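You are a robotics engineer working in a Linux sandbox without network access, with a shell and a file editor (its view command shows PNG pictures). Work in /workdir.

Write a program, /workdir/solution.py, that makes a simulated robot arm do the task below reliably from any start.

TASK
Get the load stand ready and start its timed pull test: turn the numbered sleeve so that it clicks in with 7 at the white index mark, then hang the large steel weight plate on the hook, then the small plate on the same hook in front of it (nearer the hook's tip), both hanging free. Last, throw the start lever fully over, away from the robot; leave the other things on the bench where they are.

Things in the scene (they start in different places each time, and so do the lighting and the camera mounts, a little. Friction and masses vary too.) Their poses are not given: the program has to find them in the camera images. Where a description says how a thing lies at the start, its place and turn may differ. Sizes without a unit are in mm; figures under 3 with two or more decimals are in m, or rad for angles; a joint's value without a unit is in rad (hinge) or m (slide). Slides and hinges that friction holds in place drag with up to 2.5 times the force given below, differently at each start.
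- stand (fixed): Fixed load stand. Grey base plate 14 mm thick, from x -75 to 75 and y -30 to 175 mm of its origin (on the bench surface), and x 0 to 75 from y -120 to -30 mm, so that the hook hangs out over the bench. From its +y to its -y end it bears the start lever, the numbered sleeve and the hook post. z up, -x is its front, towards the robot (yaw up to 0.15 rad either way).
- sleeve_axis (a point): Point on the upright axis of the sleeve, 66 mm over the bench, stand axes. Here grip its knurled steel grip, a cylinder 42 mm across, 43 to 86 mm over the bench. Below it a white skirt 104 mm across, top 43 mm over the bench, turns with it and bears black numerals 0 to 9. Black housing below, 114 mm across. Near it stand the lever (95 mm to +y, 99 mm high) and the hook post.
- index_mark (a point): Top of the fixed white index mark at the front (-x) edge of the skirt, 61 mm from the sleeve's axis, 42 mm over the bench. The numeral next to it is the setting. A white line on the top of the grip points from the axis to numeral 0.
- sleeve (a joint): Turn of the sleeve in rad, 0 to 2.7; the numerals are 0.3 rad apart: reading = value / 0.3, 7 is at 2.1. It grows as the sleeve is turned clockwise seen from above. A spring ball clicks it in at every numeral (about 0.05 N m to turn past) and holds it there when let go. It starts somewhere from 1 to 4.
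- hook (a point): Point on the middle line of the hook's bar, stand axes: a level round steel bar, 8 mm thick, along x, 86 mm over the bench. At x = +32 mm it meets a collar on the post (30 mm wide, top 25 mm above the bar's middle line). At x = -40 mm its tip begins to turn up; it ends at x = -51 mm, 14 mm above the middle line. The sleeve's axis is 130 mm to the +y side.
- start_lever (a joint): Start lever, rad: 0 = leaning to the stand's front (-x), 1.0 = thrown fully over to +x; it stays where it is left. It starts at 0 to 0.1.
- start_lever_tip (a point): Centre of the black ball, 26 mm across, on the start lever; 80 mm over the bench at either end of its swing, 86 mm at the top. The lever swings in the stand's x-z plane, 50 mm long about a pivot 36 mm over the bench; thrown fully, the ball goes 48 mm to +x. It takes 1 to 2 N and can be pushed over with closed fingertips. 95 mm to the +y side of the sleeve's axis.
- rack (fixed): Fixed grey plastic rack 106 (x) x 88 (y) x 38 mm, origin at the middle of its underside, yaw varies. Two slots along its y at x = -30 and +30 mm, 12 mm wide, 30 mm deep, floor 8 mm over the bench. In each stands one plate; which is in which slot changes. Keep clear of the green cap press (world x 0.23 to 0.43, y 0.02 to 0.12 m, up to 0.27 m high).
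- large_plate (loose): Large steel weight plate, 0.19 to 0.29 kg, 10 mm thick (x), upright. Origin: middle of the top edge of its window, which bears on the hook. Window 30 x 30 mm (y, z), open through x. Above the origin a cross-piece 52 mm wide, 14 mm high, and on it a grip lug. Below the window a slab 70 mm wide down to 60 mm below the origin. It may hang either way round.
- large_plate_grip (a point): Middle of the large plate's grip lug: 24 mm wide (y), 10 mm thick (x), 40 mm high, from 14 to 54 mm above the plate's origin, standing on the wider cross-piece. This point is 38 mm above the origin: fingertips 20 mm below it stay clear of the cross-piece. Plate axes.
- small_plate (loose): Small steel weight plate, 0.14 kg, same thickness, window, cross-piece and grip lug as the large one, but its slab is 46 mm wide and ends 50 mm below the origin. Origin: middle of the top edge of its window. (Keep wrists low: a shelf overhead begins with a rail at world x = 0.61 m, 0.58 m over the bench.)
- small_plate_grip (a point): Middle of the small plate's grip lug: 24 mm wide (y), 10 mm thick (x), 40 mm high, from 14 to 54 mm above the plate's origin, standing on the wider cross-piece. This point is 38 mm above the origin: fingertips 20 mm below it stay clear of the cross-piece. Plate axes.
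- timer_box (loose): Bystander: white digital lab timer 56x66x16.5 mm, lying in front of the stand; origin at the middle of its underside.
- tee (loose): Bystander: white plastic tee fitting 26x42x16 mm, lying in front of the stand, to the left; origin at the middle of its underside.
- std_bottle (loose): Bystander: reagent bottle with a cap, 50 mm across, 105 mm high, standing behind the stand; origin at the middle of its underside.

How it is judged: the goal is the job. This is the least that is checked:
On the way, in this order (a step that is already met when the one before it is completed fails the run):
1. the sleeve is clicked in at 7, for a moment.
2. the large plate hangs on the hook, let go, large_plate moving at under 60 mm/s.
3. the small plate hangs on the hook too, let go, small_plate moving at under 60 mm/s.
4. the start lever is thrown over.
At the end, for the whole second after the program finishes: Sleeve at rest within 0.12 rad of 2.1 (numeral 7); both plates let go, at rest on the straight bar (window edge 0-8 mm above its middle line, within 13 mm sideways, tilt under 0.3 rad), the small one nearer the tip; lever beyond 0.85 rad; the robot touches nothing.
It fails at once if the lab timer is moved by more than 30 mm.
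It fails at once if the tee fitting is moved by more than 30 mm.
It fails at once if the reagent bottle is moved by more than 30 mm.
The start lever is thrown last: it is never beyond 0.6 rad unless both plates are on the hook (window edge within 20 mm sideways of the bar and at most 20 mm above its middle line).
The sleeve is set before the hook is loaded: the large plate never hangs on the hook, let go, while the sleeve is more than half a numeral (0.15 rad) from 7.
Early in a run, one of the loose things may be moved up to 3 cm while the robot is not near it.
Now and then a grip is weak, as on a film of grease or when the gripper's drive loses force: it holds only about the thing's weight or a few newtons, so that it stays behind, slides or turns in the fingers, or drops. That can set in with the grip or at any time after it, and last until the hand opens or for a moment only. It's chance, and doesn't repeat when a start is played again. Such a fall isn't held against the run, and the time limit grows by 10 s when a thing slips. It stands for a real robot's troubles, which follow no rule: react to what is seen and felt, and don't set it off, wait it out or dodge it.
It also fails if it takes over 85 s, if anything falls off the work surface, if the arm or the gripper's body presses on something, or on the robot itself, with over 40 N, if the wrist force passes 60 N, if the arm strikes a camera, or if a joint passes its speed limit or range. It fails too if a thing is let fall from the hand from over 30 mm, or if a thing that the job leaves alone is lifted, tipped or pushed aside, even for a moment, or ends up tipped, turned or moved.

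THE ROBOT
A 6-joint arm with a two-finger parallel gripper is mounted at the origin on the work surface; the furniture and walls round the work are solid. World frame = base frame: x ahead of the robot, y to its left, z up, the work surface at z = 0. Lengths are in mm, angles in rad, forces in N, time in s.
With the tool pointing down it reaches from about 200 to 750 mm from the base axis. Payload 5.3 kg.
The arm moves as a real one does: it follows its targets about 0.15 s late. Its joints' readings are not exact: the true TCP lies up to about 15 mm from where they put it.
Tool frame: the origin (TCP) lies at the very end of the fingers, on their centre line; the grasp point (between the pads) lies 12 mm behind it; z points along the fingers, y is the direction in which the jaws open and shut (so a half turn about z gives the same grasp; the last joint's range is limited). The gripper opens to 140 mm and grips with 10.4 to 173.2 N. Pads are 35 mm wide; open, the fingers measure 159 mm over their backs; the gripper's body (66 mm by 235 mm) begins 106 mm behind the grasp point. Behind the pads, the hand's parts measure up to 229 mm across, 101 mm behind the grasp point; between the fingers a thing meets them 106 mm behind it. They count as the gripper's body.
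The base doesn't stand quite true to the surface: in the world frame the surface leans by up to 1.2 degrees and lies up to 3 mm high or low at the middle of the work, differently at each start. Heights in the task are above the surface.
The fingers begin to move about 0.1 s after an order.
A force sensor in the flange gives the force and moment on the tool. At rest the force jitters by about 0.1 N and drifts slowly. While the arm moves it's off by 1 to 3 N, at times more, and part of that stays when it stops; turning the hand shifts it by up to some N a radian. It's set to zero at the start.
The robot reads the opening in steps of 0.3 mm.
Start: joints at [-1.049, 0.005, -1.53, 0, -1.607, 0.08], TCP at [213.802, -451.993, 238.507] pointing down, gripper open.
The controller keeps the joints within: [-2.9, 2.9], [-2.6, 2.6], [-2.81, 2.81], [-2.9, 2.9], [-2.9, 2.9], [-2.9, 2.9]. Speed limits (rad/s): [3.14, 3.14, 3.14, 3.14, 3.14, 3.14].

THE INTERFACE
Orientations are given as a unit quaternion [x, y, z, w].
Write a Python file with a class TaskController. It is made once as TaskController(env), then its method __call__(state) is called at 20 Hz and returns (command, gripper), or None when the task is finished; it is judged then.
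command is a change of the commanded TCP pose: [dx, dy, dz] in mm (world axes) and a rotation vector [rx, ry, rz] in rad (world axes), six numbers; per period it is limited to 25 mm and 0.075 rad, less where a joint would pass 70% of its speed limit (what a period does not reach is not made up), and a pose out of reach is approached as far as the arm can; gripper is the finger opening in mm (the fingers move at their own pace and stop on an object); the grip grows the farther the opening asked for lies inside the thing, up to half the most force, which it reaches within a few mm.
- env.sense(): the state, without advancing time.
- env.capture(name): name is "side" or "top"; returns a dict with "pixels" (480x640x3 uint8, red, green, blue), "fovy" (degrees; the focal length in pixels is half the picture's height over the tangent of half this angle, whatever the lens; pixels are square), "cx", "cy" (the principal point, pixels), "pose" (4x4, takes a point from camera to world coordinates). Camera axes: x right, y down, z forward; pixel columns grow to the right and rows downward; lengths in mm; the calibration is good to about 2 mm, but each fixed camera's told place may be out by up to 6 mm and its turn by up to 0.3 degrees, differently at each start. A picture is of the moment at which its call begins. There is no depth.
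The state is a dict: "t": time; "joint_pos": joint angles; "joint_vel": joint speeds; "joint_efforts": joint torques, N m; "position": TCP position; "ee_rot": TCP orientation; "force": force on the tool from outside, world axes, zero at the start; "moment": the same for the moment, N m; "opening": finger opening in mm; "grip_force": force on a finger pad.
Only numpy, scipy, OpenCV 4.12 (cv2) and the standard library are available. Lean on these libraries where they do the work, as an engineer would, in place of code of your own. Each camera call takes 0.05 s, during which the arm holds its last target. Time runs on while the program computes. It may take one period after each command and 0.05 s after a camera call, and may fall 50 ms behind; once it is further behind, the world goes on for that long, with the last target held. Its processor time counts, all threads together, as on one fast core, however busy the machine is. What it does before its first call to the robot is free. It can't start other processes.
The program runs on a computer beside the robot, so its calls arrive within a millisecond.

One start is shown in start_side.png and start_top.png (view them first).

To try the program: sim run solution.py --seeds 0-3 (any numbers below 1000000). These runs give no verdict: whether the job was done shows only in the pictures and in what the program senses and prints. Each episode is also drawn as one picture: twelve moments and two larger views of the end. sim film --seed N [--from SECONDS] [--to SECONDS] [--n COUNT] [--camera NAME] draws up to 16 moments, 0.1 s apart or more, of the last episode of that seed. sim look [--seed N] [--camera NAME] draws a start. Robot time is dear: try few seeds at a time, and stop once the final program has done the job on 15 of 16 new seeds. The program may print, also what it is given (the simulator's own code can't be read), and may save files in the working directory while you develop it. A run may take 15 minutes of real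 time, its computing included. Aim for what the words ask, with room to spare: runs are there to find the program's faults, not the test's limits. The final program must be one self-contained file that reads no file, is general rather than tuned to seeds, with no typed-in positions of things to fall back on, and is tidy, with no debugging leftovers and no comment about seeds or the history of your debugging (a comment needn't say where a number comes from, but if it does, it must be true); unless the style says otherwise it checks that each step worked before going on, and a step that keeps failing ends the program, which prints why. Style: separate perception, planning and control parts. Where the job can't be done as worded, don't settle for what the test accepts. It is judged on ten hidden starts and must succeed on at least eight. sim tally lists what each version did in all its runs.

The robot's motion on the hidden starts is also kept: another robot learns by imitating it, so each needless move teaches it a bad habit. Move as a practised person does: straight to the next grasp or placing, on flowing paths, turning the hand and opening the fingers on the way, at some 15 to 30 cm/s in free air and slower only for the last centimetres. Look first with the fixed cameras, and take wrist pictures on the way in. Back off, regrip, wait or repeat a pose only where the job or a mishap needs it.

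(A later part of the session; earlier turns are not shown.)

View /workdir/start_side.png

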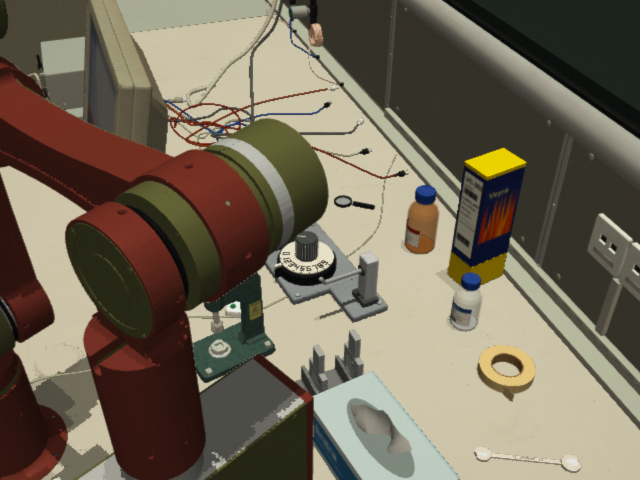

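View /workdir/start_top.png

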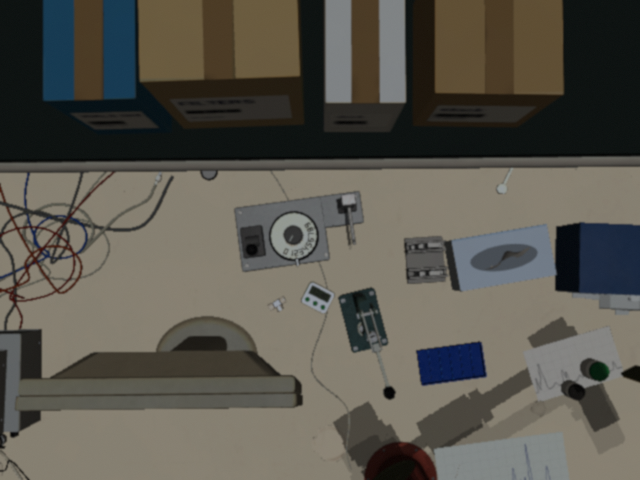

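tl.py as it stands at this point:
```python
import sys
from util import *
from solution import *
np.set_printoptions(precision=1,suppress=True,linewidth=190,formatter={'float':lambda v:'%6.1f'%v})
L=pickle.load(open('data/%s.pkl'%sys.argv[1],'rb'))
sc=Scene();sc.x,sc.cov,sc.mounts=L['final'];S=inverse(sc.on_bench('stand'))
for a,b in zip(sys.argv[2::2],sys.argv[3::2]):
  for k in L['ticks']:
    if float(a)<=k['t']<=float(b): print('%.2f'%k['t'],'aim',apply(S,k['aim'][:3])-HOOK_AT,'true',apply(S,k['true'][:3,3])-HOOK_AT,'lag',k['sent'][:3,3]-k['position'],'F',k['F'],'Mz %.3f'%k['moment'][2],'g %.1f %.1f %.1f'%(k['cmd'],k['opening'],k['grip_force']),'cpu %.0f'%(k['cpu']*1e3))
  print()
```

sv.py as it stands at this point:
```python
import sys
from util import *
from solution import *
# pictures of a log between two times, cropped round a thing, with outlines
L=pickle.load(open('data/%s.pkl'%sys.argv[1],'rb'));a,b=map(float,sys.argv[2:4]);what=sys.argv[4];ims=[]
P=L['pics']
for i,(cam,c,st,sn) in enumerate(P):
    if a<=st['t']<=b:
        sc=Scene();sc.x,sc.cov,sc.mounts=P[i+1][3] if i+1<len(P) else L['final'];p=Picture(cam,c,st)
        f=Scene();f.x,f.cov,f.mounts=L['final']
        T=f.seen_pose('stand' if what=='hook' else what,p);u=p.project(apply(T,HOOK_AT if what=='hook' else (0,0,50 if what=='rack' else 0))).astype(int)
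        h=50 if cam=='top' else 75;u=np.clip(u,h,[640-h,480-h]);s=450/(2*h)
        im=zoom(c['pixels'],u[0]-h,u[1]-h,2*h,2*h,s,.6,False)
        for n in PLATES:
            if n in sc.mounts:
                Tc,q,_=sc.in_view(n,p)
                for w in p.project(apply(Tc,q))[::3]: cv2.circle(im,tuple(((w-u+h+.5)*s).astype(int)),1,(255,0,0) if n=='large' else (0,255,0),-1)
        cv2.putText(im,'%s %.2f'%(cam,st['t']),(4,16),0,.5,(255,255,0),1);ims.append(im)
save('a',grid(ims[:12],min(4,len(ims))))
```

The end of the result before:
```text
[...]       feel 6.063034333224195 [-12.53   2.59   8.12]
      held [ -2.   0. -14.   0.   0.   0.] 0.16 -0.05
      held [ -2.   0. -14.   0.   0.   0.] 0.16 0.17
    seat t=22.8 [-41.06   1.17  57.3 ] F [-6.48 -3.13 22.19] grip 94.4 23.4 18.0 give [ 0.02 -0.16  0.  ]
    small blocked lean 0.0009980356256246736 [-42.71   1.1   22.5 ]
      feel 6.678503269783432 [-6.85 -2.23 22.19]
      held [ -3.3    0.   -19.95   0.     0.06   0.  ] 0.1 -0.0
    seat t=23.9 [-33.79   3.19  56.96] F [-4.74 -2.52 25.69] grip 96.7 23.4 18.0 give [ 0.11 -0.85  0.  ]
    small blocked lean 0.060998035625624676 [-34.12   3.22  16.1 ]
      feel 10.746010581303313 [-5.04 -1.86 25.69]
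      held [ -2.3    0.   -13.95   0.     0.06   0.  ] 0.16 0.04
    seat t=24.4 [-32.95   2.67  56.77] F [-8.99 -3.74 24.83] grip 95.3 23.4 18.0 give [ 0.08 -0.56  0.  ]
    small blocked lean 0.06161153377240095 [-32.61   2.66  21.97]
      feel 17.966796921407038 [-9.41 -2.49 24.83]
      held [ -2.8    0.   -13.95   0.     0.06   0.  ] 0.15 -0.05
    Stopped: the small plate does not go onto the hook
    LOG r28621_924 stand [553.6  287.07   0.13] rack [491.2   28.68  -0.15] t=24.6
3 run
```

```bash
cd /workdir && python3 tl.py r28621_924 21.0 23.0 | cut -c1-190; python3 tl.py r28646_927 21.9 23.3 | cut -c1-190; python3 sv.py r28621_924 20.5 25 hook; cp pics/a.png pics/b.png;  python3 sv.py r28646_927 22 27 hook; sim film --seed 109 --from 13.4 --to 20.7 --n 16 --camera side
```

View /workdir/pics/b.png

View /workdir/pics/a.png

```text
21.02 aim [ -72.6   -1.8   47.5] true [ -73.4  -31.8   52.8] lag [  -2.9   29.5   -5.0] F [  -0.7    0.8   -0.4] Mz -0.051 g 18.0 23.4 86.6 cpu 0
21.07 aim [ -69.1    1.9   47.4] true [ -73.3  -23.3   53.3] lag [   1.1   25.2   -5.6] F [  -0.5    0.5    0.3] Mz -0.018 g 18.0 23.4 86.6 cpu 0
21.12 aim [ -64.0    2.2   47.1] true [ -72.7  -15.7   53.3] lag [   6.5   18.7   -6.0] F [  -1.4   -0.0   -0.2] Mz -0.033 g 18.0 23.4 86.6 cpu 28
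21.22 aim [ -60.3    2.2   46.6] true [ -70.1   -4.8   52.2] lag [   9.1    8.0   -5.3] F [  -0.1    1.6   -0.3] Mz -0.033 g 18.0 23.4 86.6 cpu 0
21.27 aim [ -57.0    2.2   46.1] true [ -68.0   -2.0   51.4] lag [  10.5    5.4   -5.1] F [   0.1    0.6   -0.3] Mz -0.032 g 18.0 23.4 86.6 cpu 0
21.32 aim [ -54.1    2.2   45.3] true [ -65.2   -0.6   50.4] lag [  10.8    4.1   -5.0] F [  -0.7    0.2    0.9] Mz -0.054 g 18.0 23.4 86.6 cpu 1
21.37 aim [ -51.3    2.2   44.5] true [ -62.2    0.3   49.4] lag [  10.6    3.3   -4.8] F [   0.6   -0.2    0.5] Mz -0.061 g 18.0 23.4 86.6 cpu 0
21.42 aim [ -48.7    2.2   43.5] true [ -59.4    1.2   48.4] lag [  10.6    2.3   -4.8] F [  -0.2   -0.3    0.8] Mz -0.055 g 18.0 23.4 86.6 cpu 0
21.47 aim [ -46.1    2.2   42.4] true [ -56.8    2.0   47.3] lag [  10.7    1.6   -4.8] F [  -0.3    0.2    0.5] Mz -0.063 g 18.0 24.0 0.2 cpu 0
21.52 aim [ -43.6    2.2   41.3] true [ -54.4    2.9   46.3] lag [  10.9    0.5   -5.0] F [  -0.1    0.4    1.8] Mz -0.055 g 18.0 24.0 0.1 cpu 0
21.57 aim [ -53.3    3.0   44.9] true [ -53.3    3.0   44.9] lag [   0.0    0.0    0.0] F [ -12.8    0.9    8.1] Mz -0.119 g 18.0 23.1 86.7 cpu 1
21.62 aim [ -53.3    3.0   44.9] true [ -52.7    2.9   43.6] lag [  -0.6    0.1    1.2] F [ -15.4   -0.3   11.6] Mz -0.171 g 18.0 23.1 86.6 cpu 0
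21.67 aim [ -53.3    3.0   44.9] true [ -53.1    2.8   43.3] lag [  -0.2    0.2    1.6] F [ -15.1    0.4    7.1] Mz -0.163 g 18.0 23.1 86.7 cpu 0
21.72 aim [ -53.3    3.0   44.9] true [ -53.3    2.7   43.3] lag [  -0.0    0.3    1.6] F [ -13.1    1.4    6.7] Mz -0.144 g 18.0 23.1 86.6 cpu 0
21.77 aim [ -53.7    3.0   45.8] true [ -53.4    2.7   43.3] lag [  -0.3    0.3    2.5] F [ -12.2    1.8    6.4] Mz -0.139 g 18.0 23.1 86.6 cpu 80
21.92 aim [ -54.6    2.9   47.8] true [ -53.6    2.6   43.3] lag [  -1.1    0.1    4.6] F [ -11.0    2.4    5.9] Mz -0.129 g 18.0 23.1 86.6 cpu 0
21.97 aim [ -55.7    2.7   50.4] true [ -53.7    2.6   43.3] lag [  -2.1   -0.1    7.1] F [ -10.6    2.8    5.1] Mz -0.127 g 18.0 23.1 86.6 cpu 1
22.02 aim [ -56.9    2.6   53.2] true [ -54.0    2.5   43.3] lag [  -2.9   -0.3    9.8] F [  -8.7    3.8    0.7] Mz -0.108 g 18.0 23.1 86.6 cpu 0
22.07 aim [ -58.0    2.5   56.2] true [ -54.3    2.3   44.1] lag [  -3.7   -0.3   12.1] F [  -5.4    0.5   -4.2] Mz -0.089 g 18.0 23.1 86.6 cpu 0
22.12 aim [ -58.9    2.3   59.2] true [ -54.8    2.0   45.5] lag [  -4.1   -0.3   13.7] F [  -1.5    0.1   -2.2] Mz -0.052 g 18.0 23.1 86.6 cpu 0
22.17 aim [ -58.9    2.2   60.8] true [ -55.2    1.9   47.6] lag [  -3.6   -0.1   13.1] F [   1.1    0.6   -0.3] Mz -0.057 g 18.0 23.1 86.6 cpu 0
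22.22 aim [ -57.6    2.2   60.8] true [ -56.1    1.5   50.4] lag [  -1.5    0.5   10.4] F [   0.8    0.4    0.1] Mz -0.032 g 18.0 23.1 86.6 cpu 0
22.27 aim [ -54.9    2.2   60.2] true [ -57.4    1.1   53.1] lag [   2.3    1.5    7.1] F [  -0.1    0.5    0.6] Mz -0.039 g 18.0 23.1 86.6 cpu 0
22.32 aim [ -52.0    2.2   59.4] true [ -58.2    0.8   55.1] lag [   6.0    2.2    4.3] F [  -0.5   -1.3    1.2] Mz -0.025 g 18.0 23.1 86.6 cpu 1
22.37 aim [ -49.3    2.2   58.5] true [ -57.7    1.0   56.7] lag [   8.2    2.4    1.8] F [   1.1    0.2   -0.4] Mz -0.033 g 18.0 23.1 86.6 cpu 0
22.42 aim [ -46.7    2.2   57.5] true [ -56.2    1.4   58.5] lag [   9.4    2.0   -1.1] F [  -0.6    0.1   -0.2] Mz -0.056 g 18.0 23.1 86.6 cpu 0
22.47 aim [ -44.1    2.2   56.4] true [ -53.7    2.2   60.9] lag [   9.6    1.3   -4.5] F [  -0.2   -0.3    2.1] Mz -0.054 g 18.0 23.1 86.6 cpu 0
22.52 aim [ -41.6    2.2   55.2] true [ -51.2    3.0   62.1] lag [   9.7    0.2   -6.9] F [   0.0   -0.0    1.0] Mz -0.041 g 18.0 23.1 86.6 cpu 1
22.57 aim [ -39.2    2.2   53.9] true [ -48.9    3.1   62.0] lag [   9.9   -0.3   -8.1] F [   0.1    0.2    0.7] Mz -0.058 g 18.0 23.1 86.6 cpu 1
22.62 aim [ -36.9    2.2   52.4] true [ -46.8    2.9   61.0] lag [  10.1   -0.1   -8.6] F [   0.3    1.1    0.8] Mz -0.059 g 18.0 23.1 86.6 cpu 1
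22.67 aim [ -34.8    2.2   50.9] true [ -45.0    2.4   59.6] lag [  10.2    0.6   -8.8] F [   0.1    0.6    0.3] Mz -0.051 g 18.0 23.1 86.6 cpu 0
22.72 aim [ -33.0    2.2   49.3] true [ -43.2    1.7   58.0] lag [  10.1    1.7   -8.7] F [  -0.4   -2.2    8.8] Mz -0.091 g 18.0 23.4 90.5 cpu 1
22.77 aim [ -41.0    1.2   57.3] true [ -41.0    1.2   57.3] lag [   0.0    0.0    0.0] F [  -6.5   -3.1   22.2] Mz -0.134 g 18.0 23.4 94.4 cpu 0
22.82 aim [ -41.0    1.2   57.3] true [ -39.3    1.0   56.9] lag [  -1.7   -0.0    0.4] F [ -11.2   -4.3   27.6] Mz -0.161 g 18.0 23.4 96.2 cpu 0
22.87 aim [ -41.0    1.2   57.3] true [ -39.0    1.0   57.0] lag [  -2.0   -0.1    0.3] F [ -11.6   -4.7   23.8] Mz -0.173 g 18.0 23.4 95.0 cpu 0
22.92 aim [ -41.0    1.2   57.3] true [ -39.1    1.0   57.0] lag [  -2.0   -0.1    0.3] F [ -11.8   -5.1   23.7] Mz -0.171 g 18.0 23.4 94.9 cpu 0
22.97 aim [ -41.1    1.2   57.5] true [ -39.2    1.0   57.0] lag [  -1.9    0.6    0.5] F [ -10.5   -4.5   22.1] Mz -0.150 g 18.0 23.4 95.4 cpu 55

21.91 aim [ -82.8   -5.3   46.2] true [ -95.1  -13.9   38.0] lag [  11.9    8.9    8.3] F [  -2.8   -1.4    0.0] Mz -0.050 g 18.0 23.4 86.1 cpu 0
21.96 aim [ -78.6   -2.0   46.8] true [ -92.1  -12.3   42.0] lag [  13.0   10.5    4.7] F [  -0.7   -0.1    1.2] Mz -0.050 g 18.0 23.4 86.1 cpu 0
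22.01 aim [ -74.9    0.2   47.1] true [ -88.2   -9.9   45.3] lag [  12.8   10.4    1.9] F [  -0.5   -0.1    1.3] Mz -0.044 g 18.0 23.4 86.1 cpu 1
22.06 aim [ -67.6    2.0   47.1] true [ -84.0   -7.1   47.4] lag [  16.0    9.6   -0.1] F [   0.3   -0.3    0.4] Mz -0.031 g 18.0 23.4 86.1 cpu 1
22.11 aim [ -60.8    2.2   46.7] true [ -80.0   -4.4   48.5] lag [  18.9    7.1   -1.7] F [  -0.5    0.9    0.6] Mz -0.021 g 18.0 23.4 86.1 cpu 29
22.21 aim [ -57.1    2.2   46.3] true [ -71.5    0.2   49.9] lag [  14.3    2.3   -3.4] F [  -0.9    1.2    0.8] Mz -0.009 g 18.0 23.4 86.1 cpu 0
22.26 aim [ -53.8    2.2   45.7] true [ -67.3    1.5   50.0] lag [  13.5    1.0   -4.1] F [  -0.1    0.2   -0.8] Mz -0.021 g 18.0 23.4 86.1 cpu 0
22.31 aim [ -50.9    2.2   45.0] true [ -62.9    2.3   49.9] lag [  12.1    0.2   -4.7] F [  -0.4    1.2    0.8] Mz -0.016 g 18.0 23.4 86.1 cpu 0
22.36 aim [ -48.1    2.2   44.2] true [ -58.8    2.7   49.3] lag [  10.8   -0.2   -5.0] F [  -0.7   -0.8    0.9] Mz -0.044 g 18.0 23.4 86.1 cpu 0
22.41 aim [ -45.4    2.2   43.2] true [ -55.2    3.0   48.5] lag [   9.8   -0.6   -5.1] F [  -0.0   -0.8    0.3] Mz -0.036 g 18.0 23.4 86.1 cpu 0
22.46 aim [ -42.9    2.2   42.1] true [ -52.1    3.3   47.3] lag [   9.3   -0.8   -5.0] F [   0.5   -0.8   -0.0] Mz -0.034 g 18.0 24.0 8.1 cpu 1
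22.51 aim [ -40.3    2.2   41.0] true [ -49.3    3.6   46.1] lag [   9.1   -1.7   -5.0] F [   0.1   -0.6    0.9] Mz -0.033 g 18.0 24.3 0.0 cpu 0
22.56 aim [ -37.9    2.2   39.7] true [ -47.0    3.9   44.6] lag [   9.2   -2.6   -4.9] F [   0.0   -0.5   -0.3] Mz -0.033 g 18.0 23.4 86.6 cpu 27
22.66 aim [ -35.6    2.2   38.2] true [ -43.3    4.0   41.9] lag [   7.8   -3.1   -3.6] F [  -0.1    0.3    0.3] Mz -0.023 g 18.0 23.4 86.6 cpu 0
22.71 aim [ -33.5    2.2   36.6] true [ -41.8    4.0   40.8] lag [   8.5   -3.3   -4.1] F [  -0.5    0.3    0.3] Mz -0.025 g 18.0 23.4 86.6 cpu 0
22.76 aim [ -31.7    2.2   35.0] true [ -39.6    4.1   39.8] lag [   8.2   -3.6   -4.6] F [   0.0    0.2    0.3] Mz -0.017 g 18.0 23.4 86.6 cpu 1
22.81 aim [ -30.0    2.2   33.5] true [ -36.9    4.3   38.7] lag [   7.1   -4.0   -5.1] F [   0.2   -0.6    0.7] Mz -0.019 g 18.0 23.4 86.6 cpu 0
22.86 aim [ -28.6    2.2   32.1] true [ -34.4    4.4   37.5] lag [   6.0   -4.3   -5.3] F [  -0.4   -0.3   -0.7] Mz -0.026 g 18.0 23.4 86.6 cpu 0
22.91 aim [ -27.3    2.2   30.8] true [ -32.3    4.6   36.1] lag [   5.3   -4.5   -5.2] F [  -3.7   -1.3    2.5] Mz -0.036 g 18.0 23.4 86.6 cpu 0
22.96 aim [ -26.1    2.2   29.7] true [ -31.3    4.6   34.4] lag [   5.4   -4.6   -4.7] F [  -7.0   -1.6    4.9] Mz -0.087 g 18.0 23.4 86.6 cpu 0
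23.01 aim [ -25.0    2.2   28.6] true [ -29.8    4.8   32.9] lag [   5.1   -4.8   -4.2] F [  -6.9   -1.0    4.7] Mz -0.099 g 18.0 23.4 86.6 cpu 1
23.06 aim [ -23.9    2.2   27.7] true [ -28.3    4.9   31.6] lag [   4.6   -4.9   -3.9] F [  -6.1   -0.7    5.3] Mz -0.101 g 18.0 23.4 86.6 cpu 0
23.11 aim [ -23.0    2.2   26.8] true [ -26.9    4.9   30.4] lag [   4.2   -5.0   -3.5] F [  -6.1   -0.2    4.5] Mz -0.097 g 18.0 23.4 86.6 cpu 1
23.16 aim [ -25.7    5.0   29.2] true [ -25.7    5.0   29.2] lag [   0.0    0.0    0.0] F [  -6.3   -0.0    4.1] Mz -0.095 g 44.0 23.4 86.6 cpu 0
23.21 aim [ -25.7    5.0   29.2] true [ -24.7    5.1   28.2] lag [  -1.0   -0.1    1.1] F [  -5.8   -0.0    4.2] Mz -0.093 g 44.0 23.4 86.6 cpu 0
23.26 aim [ -25.7    5.0   29.2] true [ -24.4    5.1   27.7] lag [  -1.3   -0.1    1.5] F [  -6.0   -0.8    4.1] Mz -0.089 g 44.0 23.4 86.6 cpu 0

picture: /workdir/pics/part_2_109.png
```

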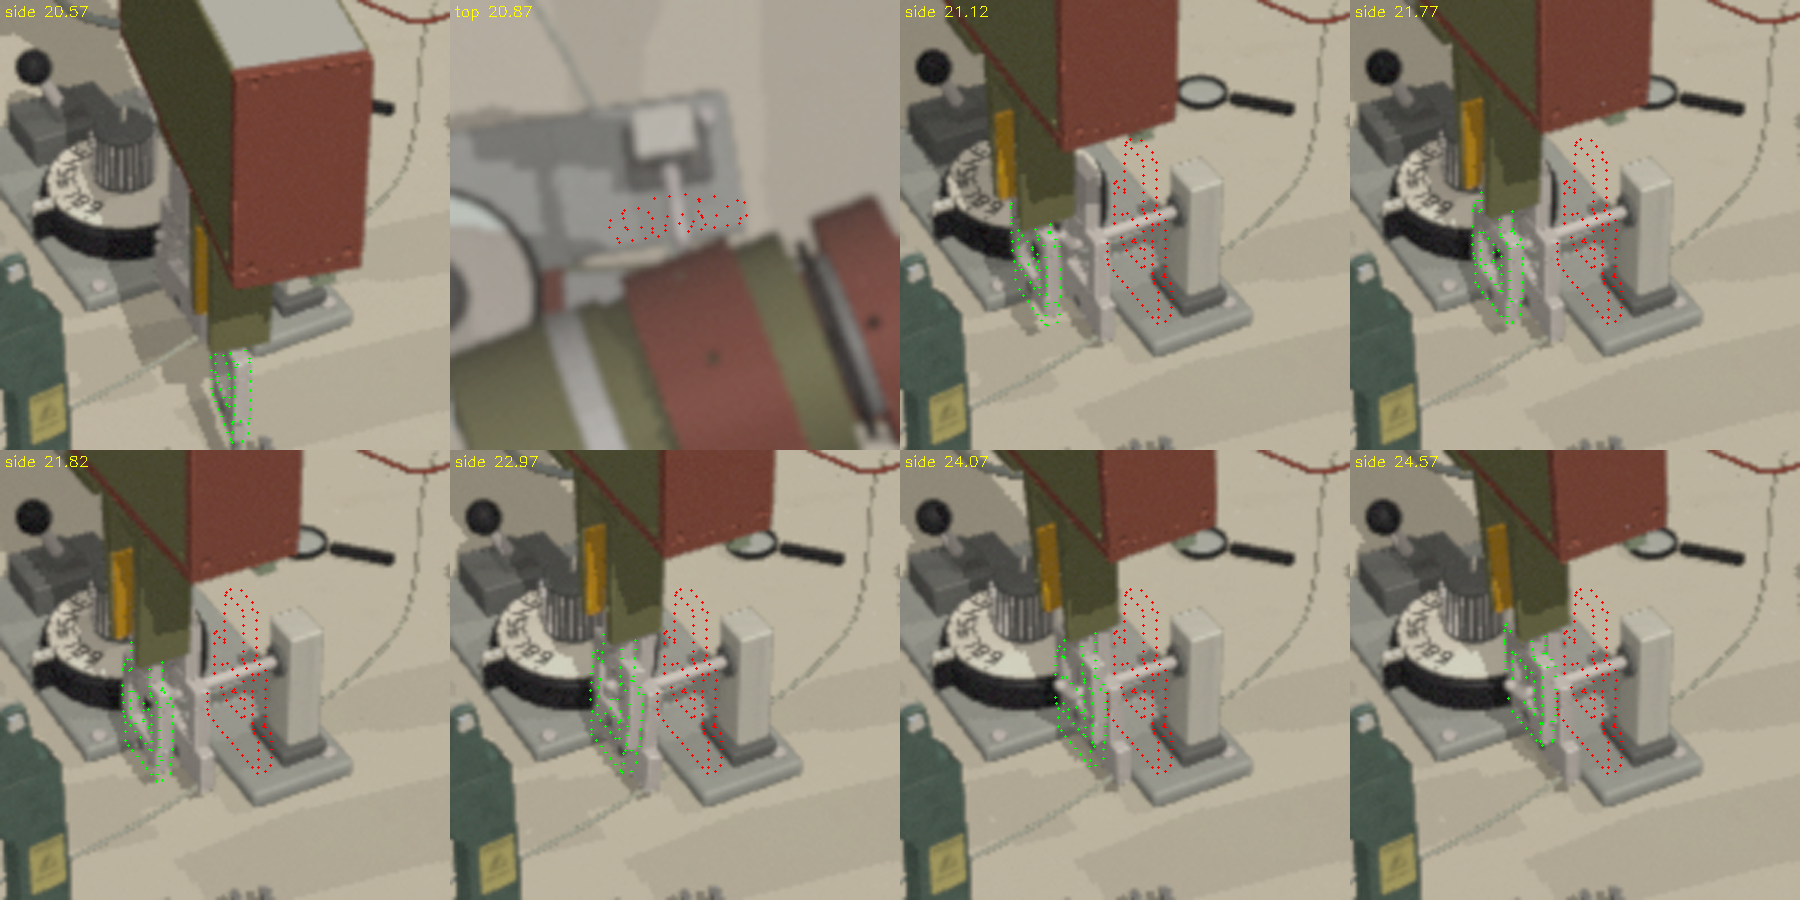

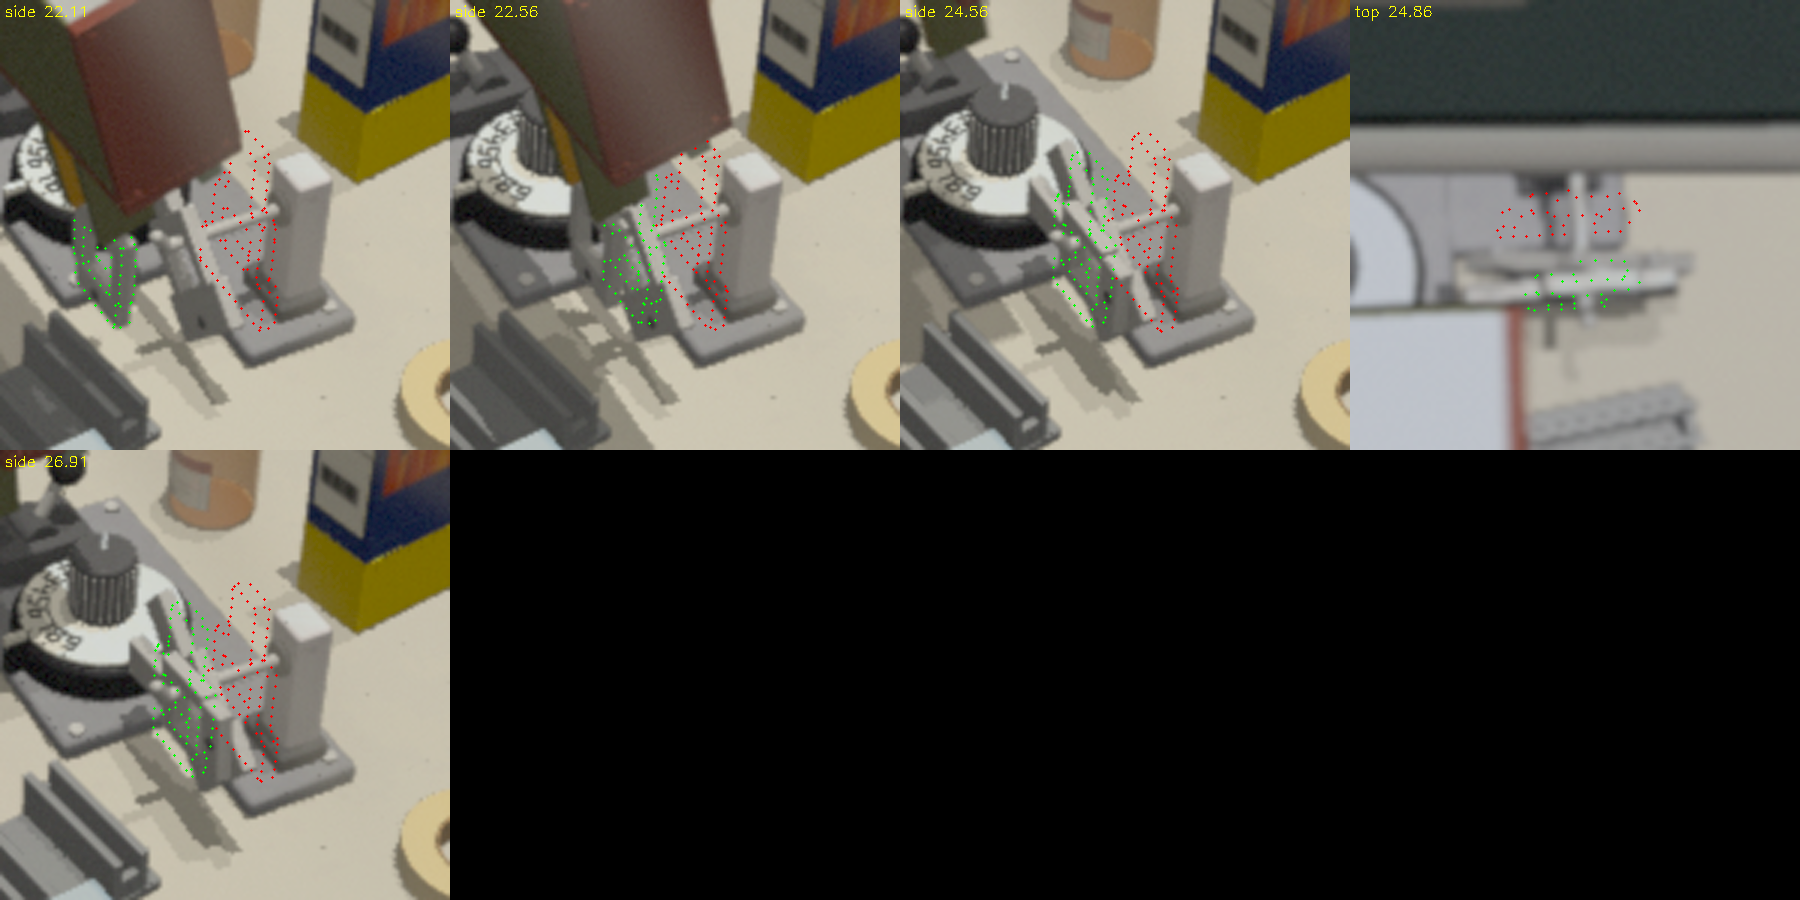

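View /workdir/pics/part_2_109.png

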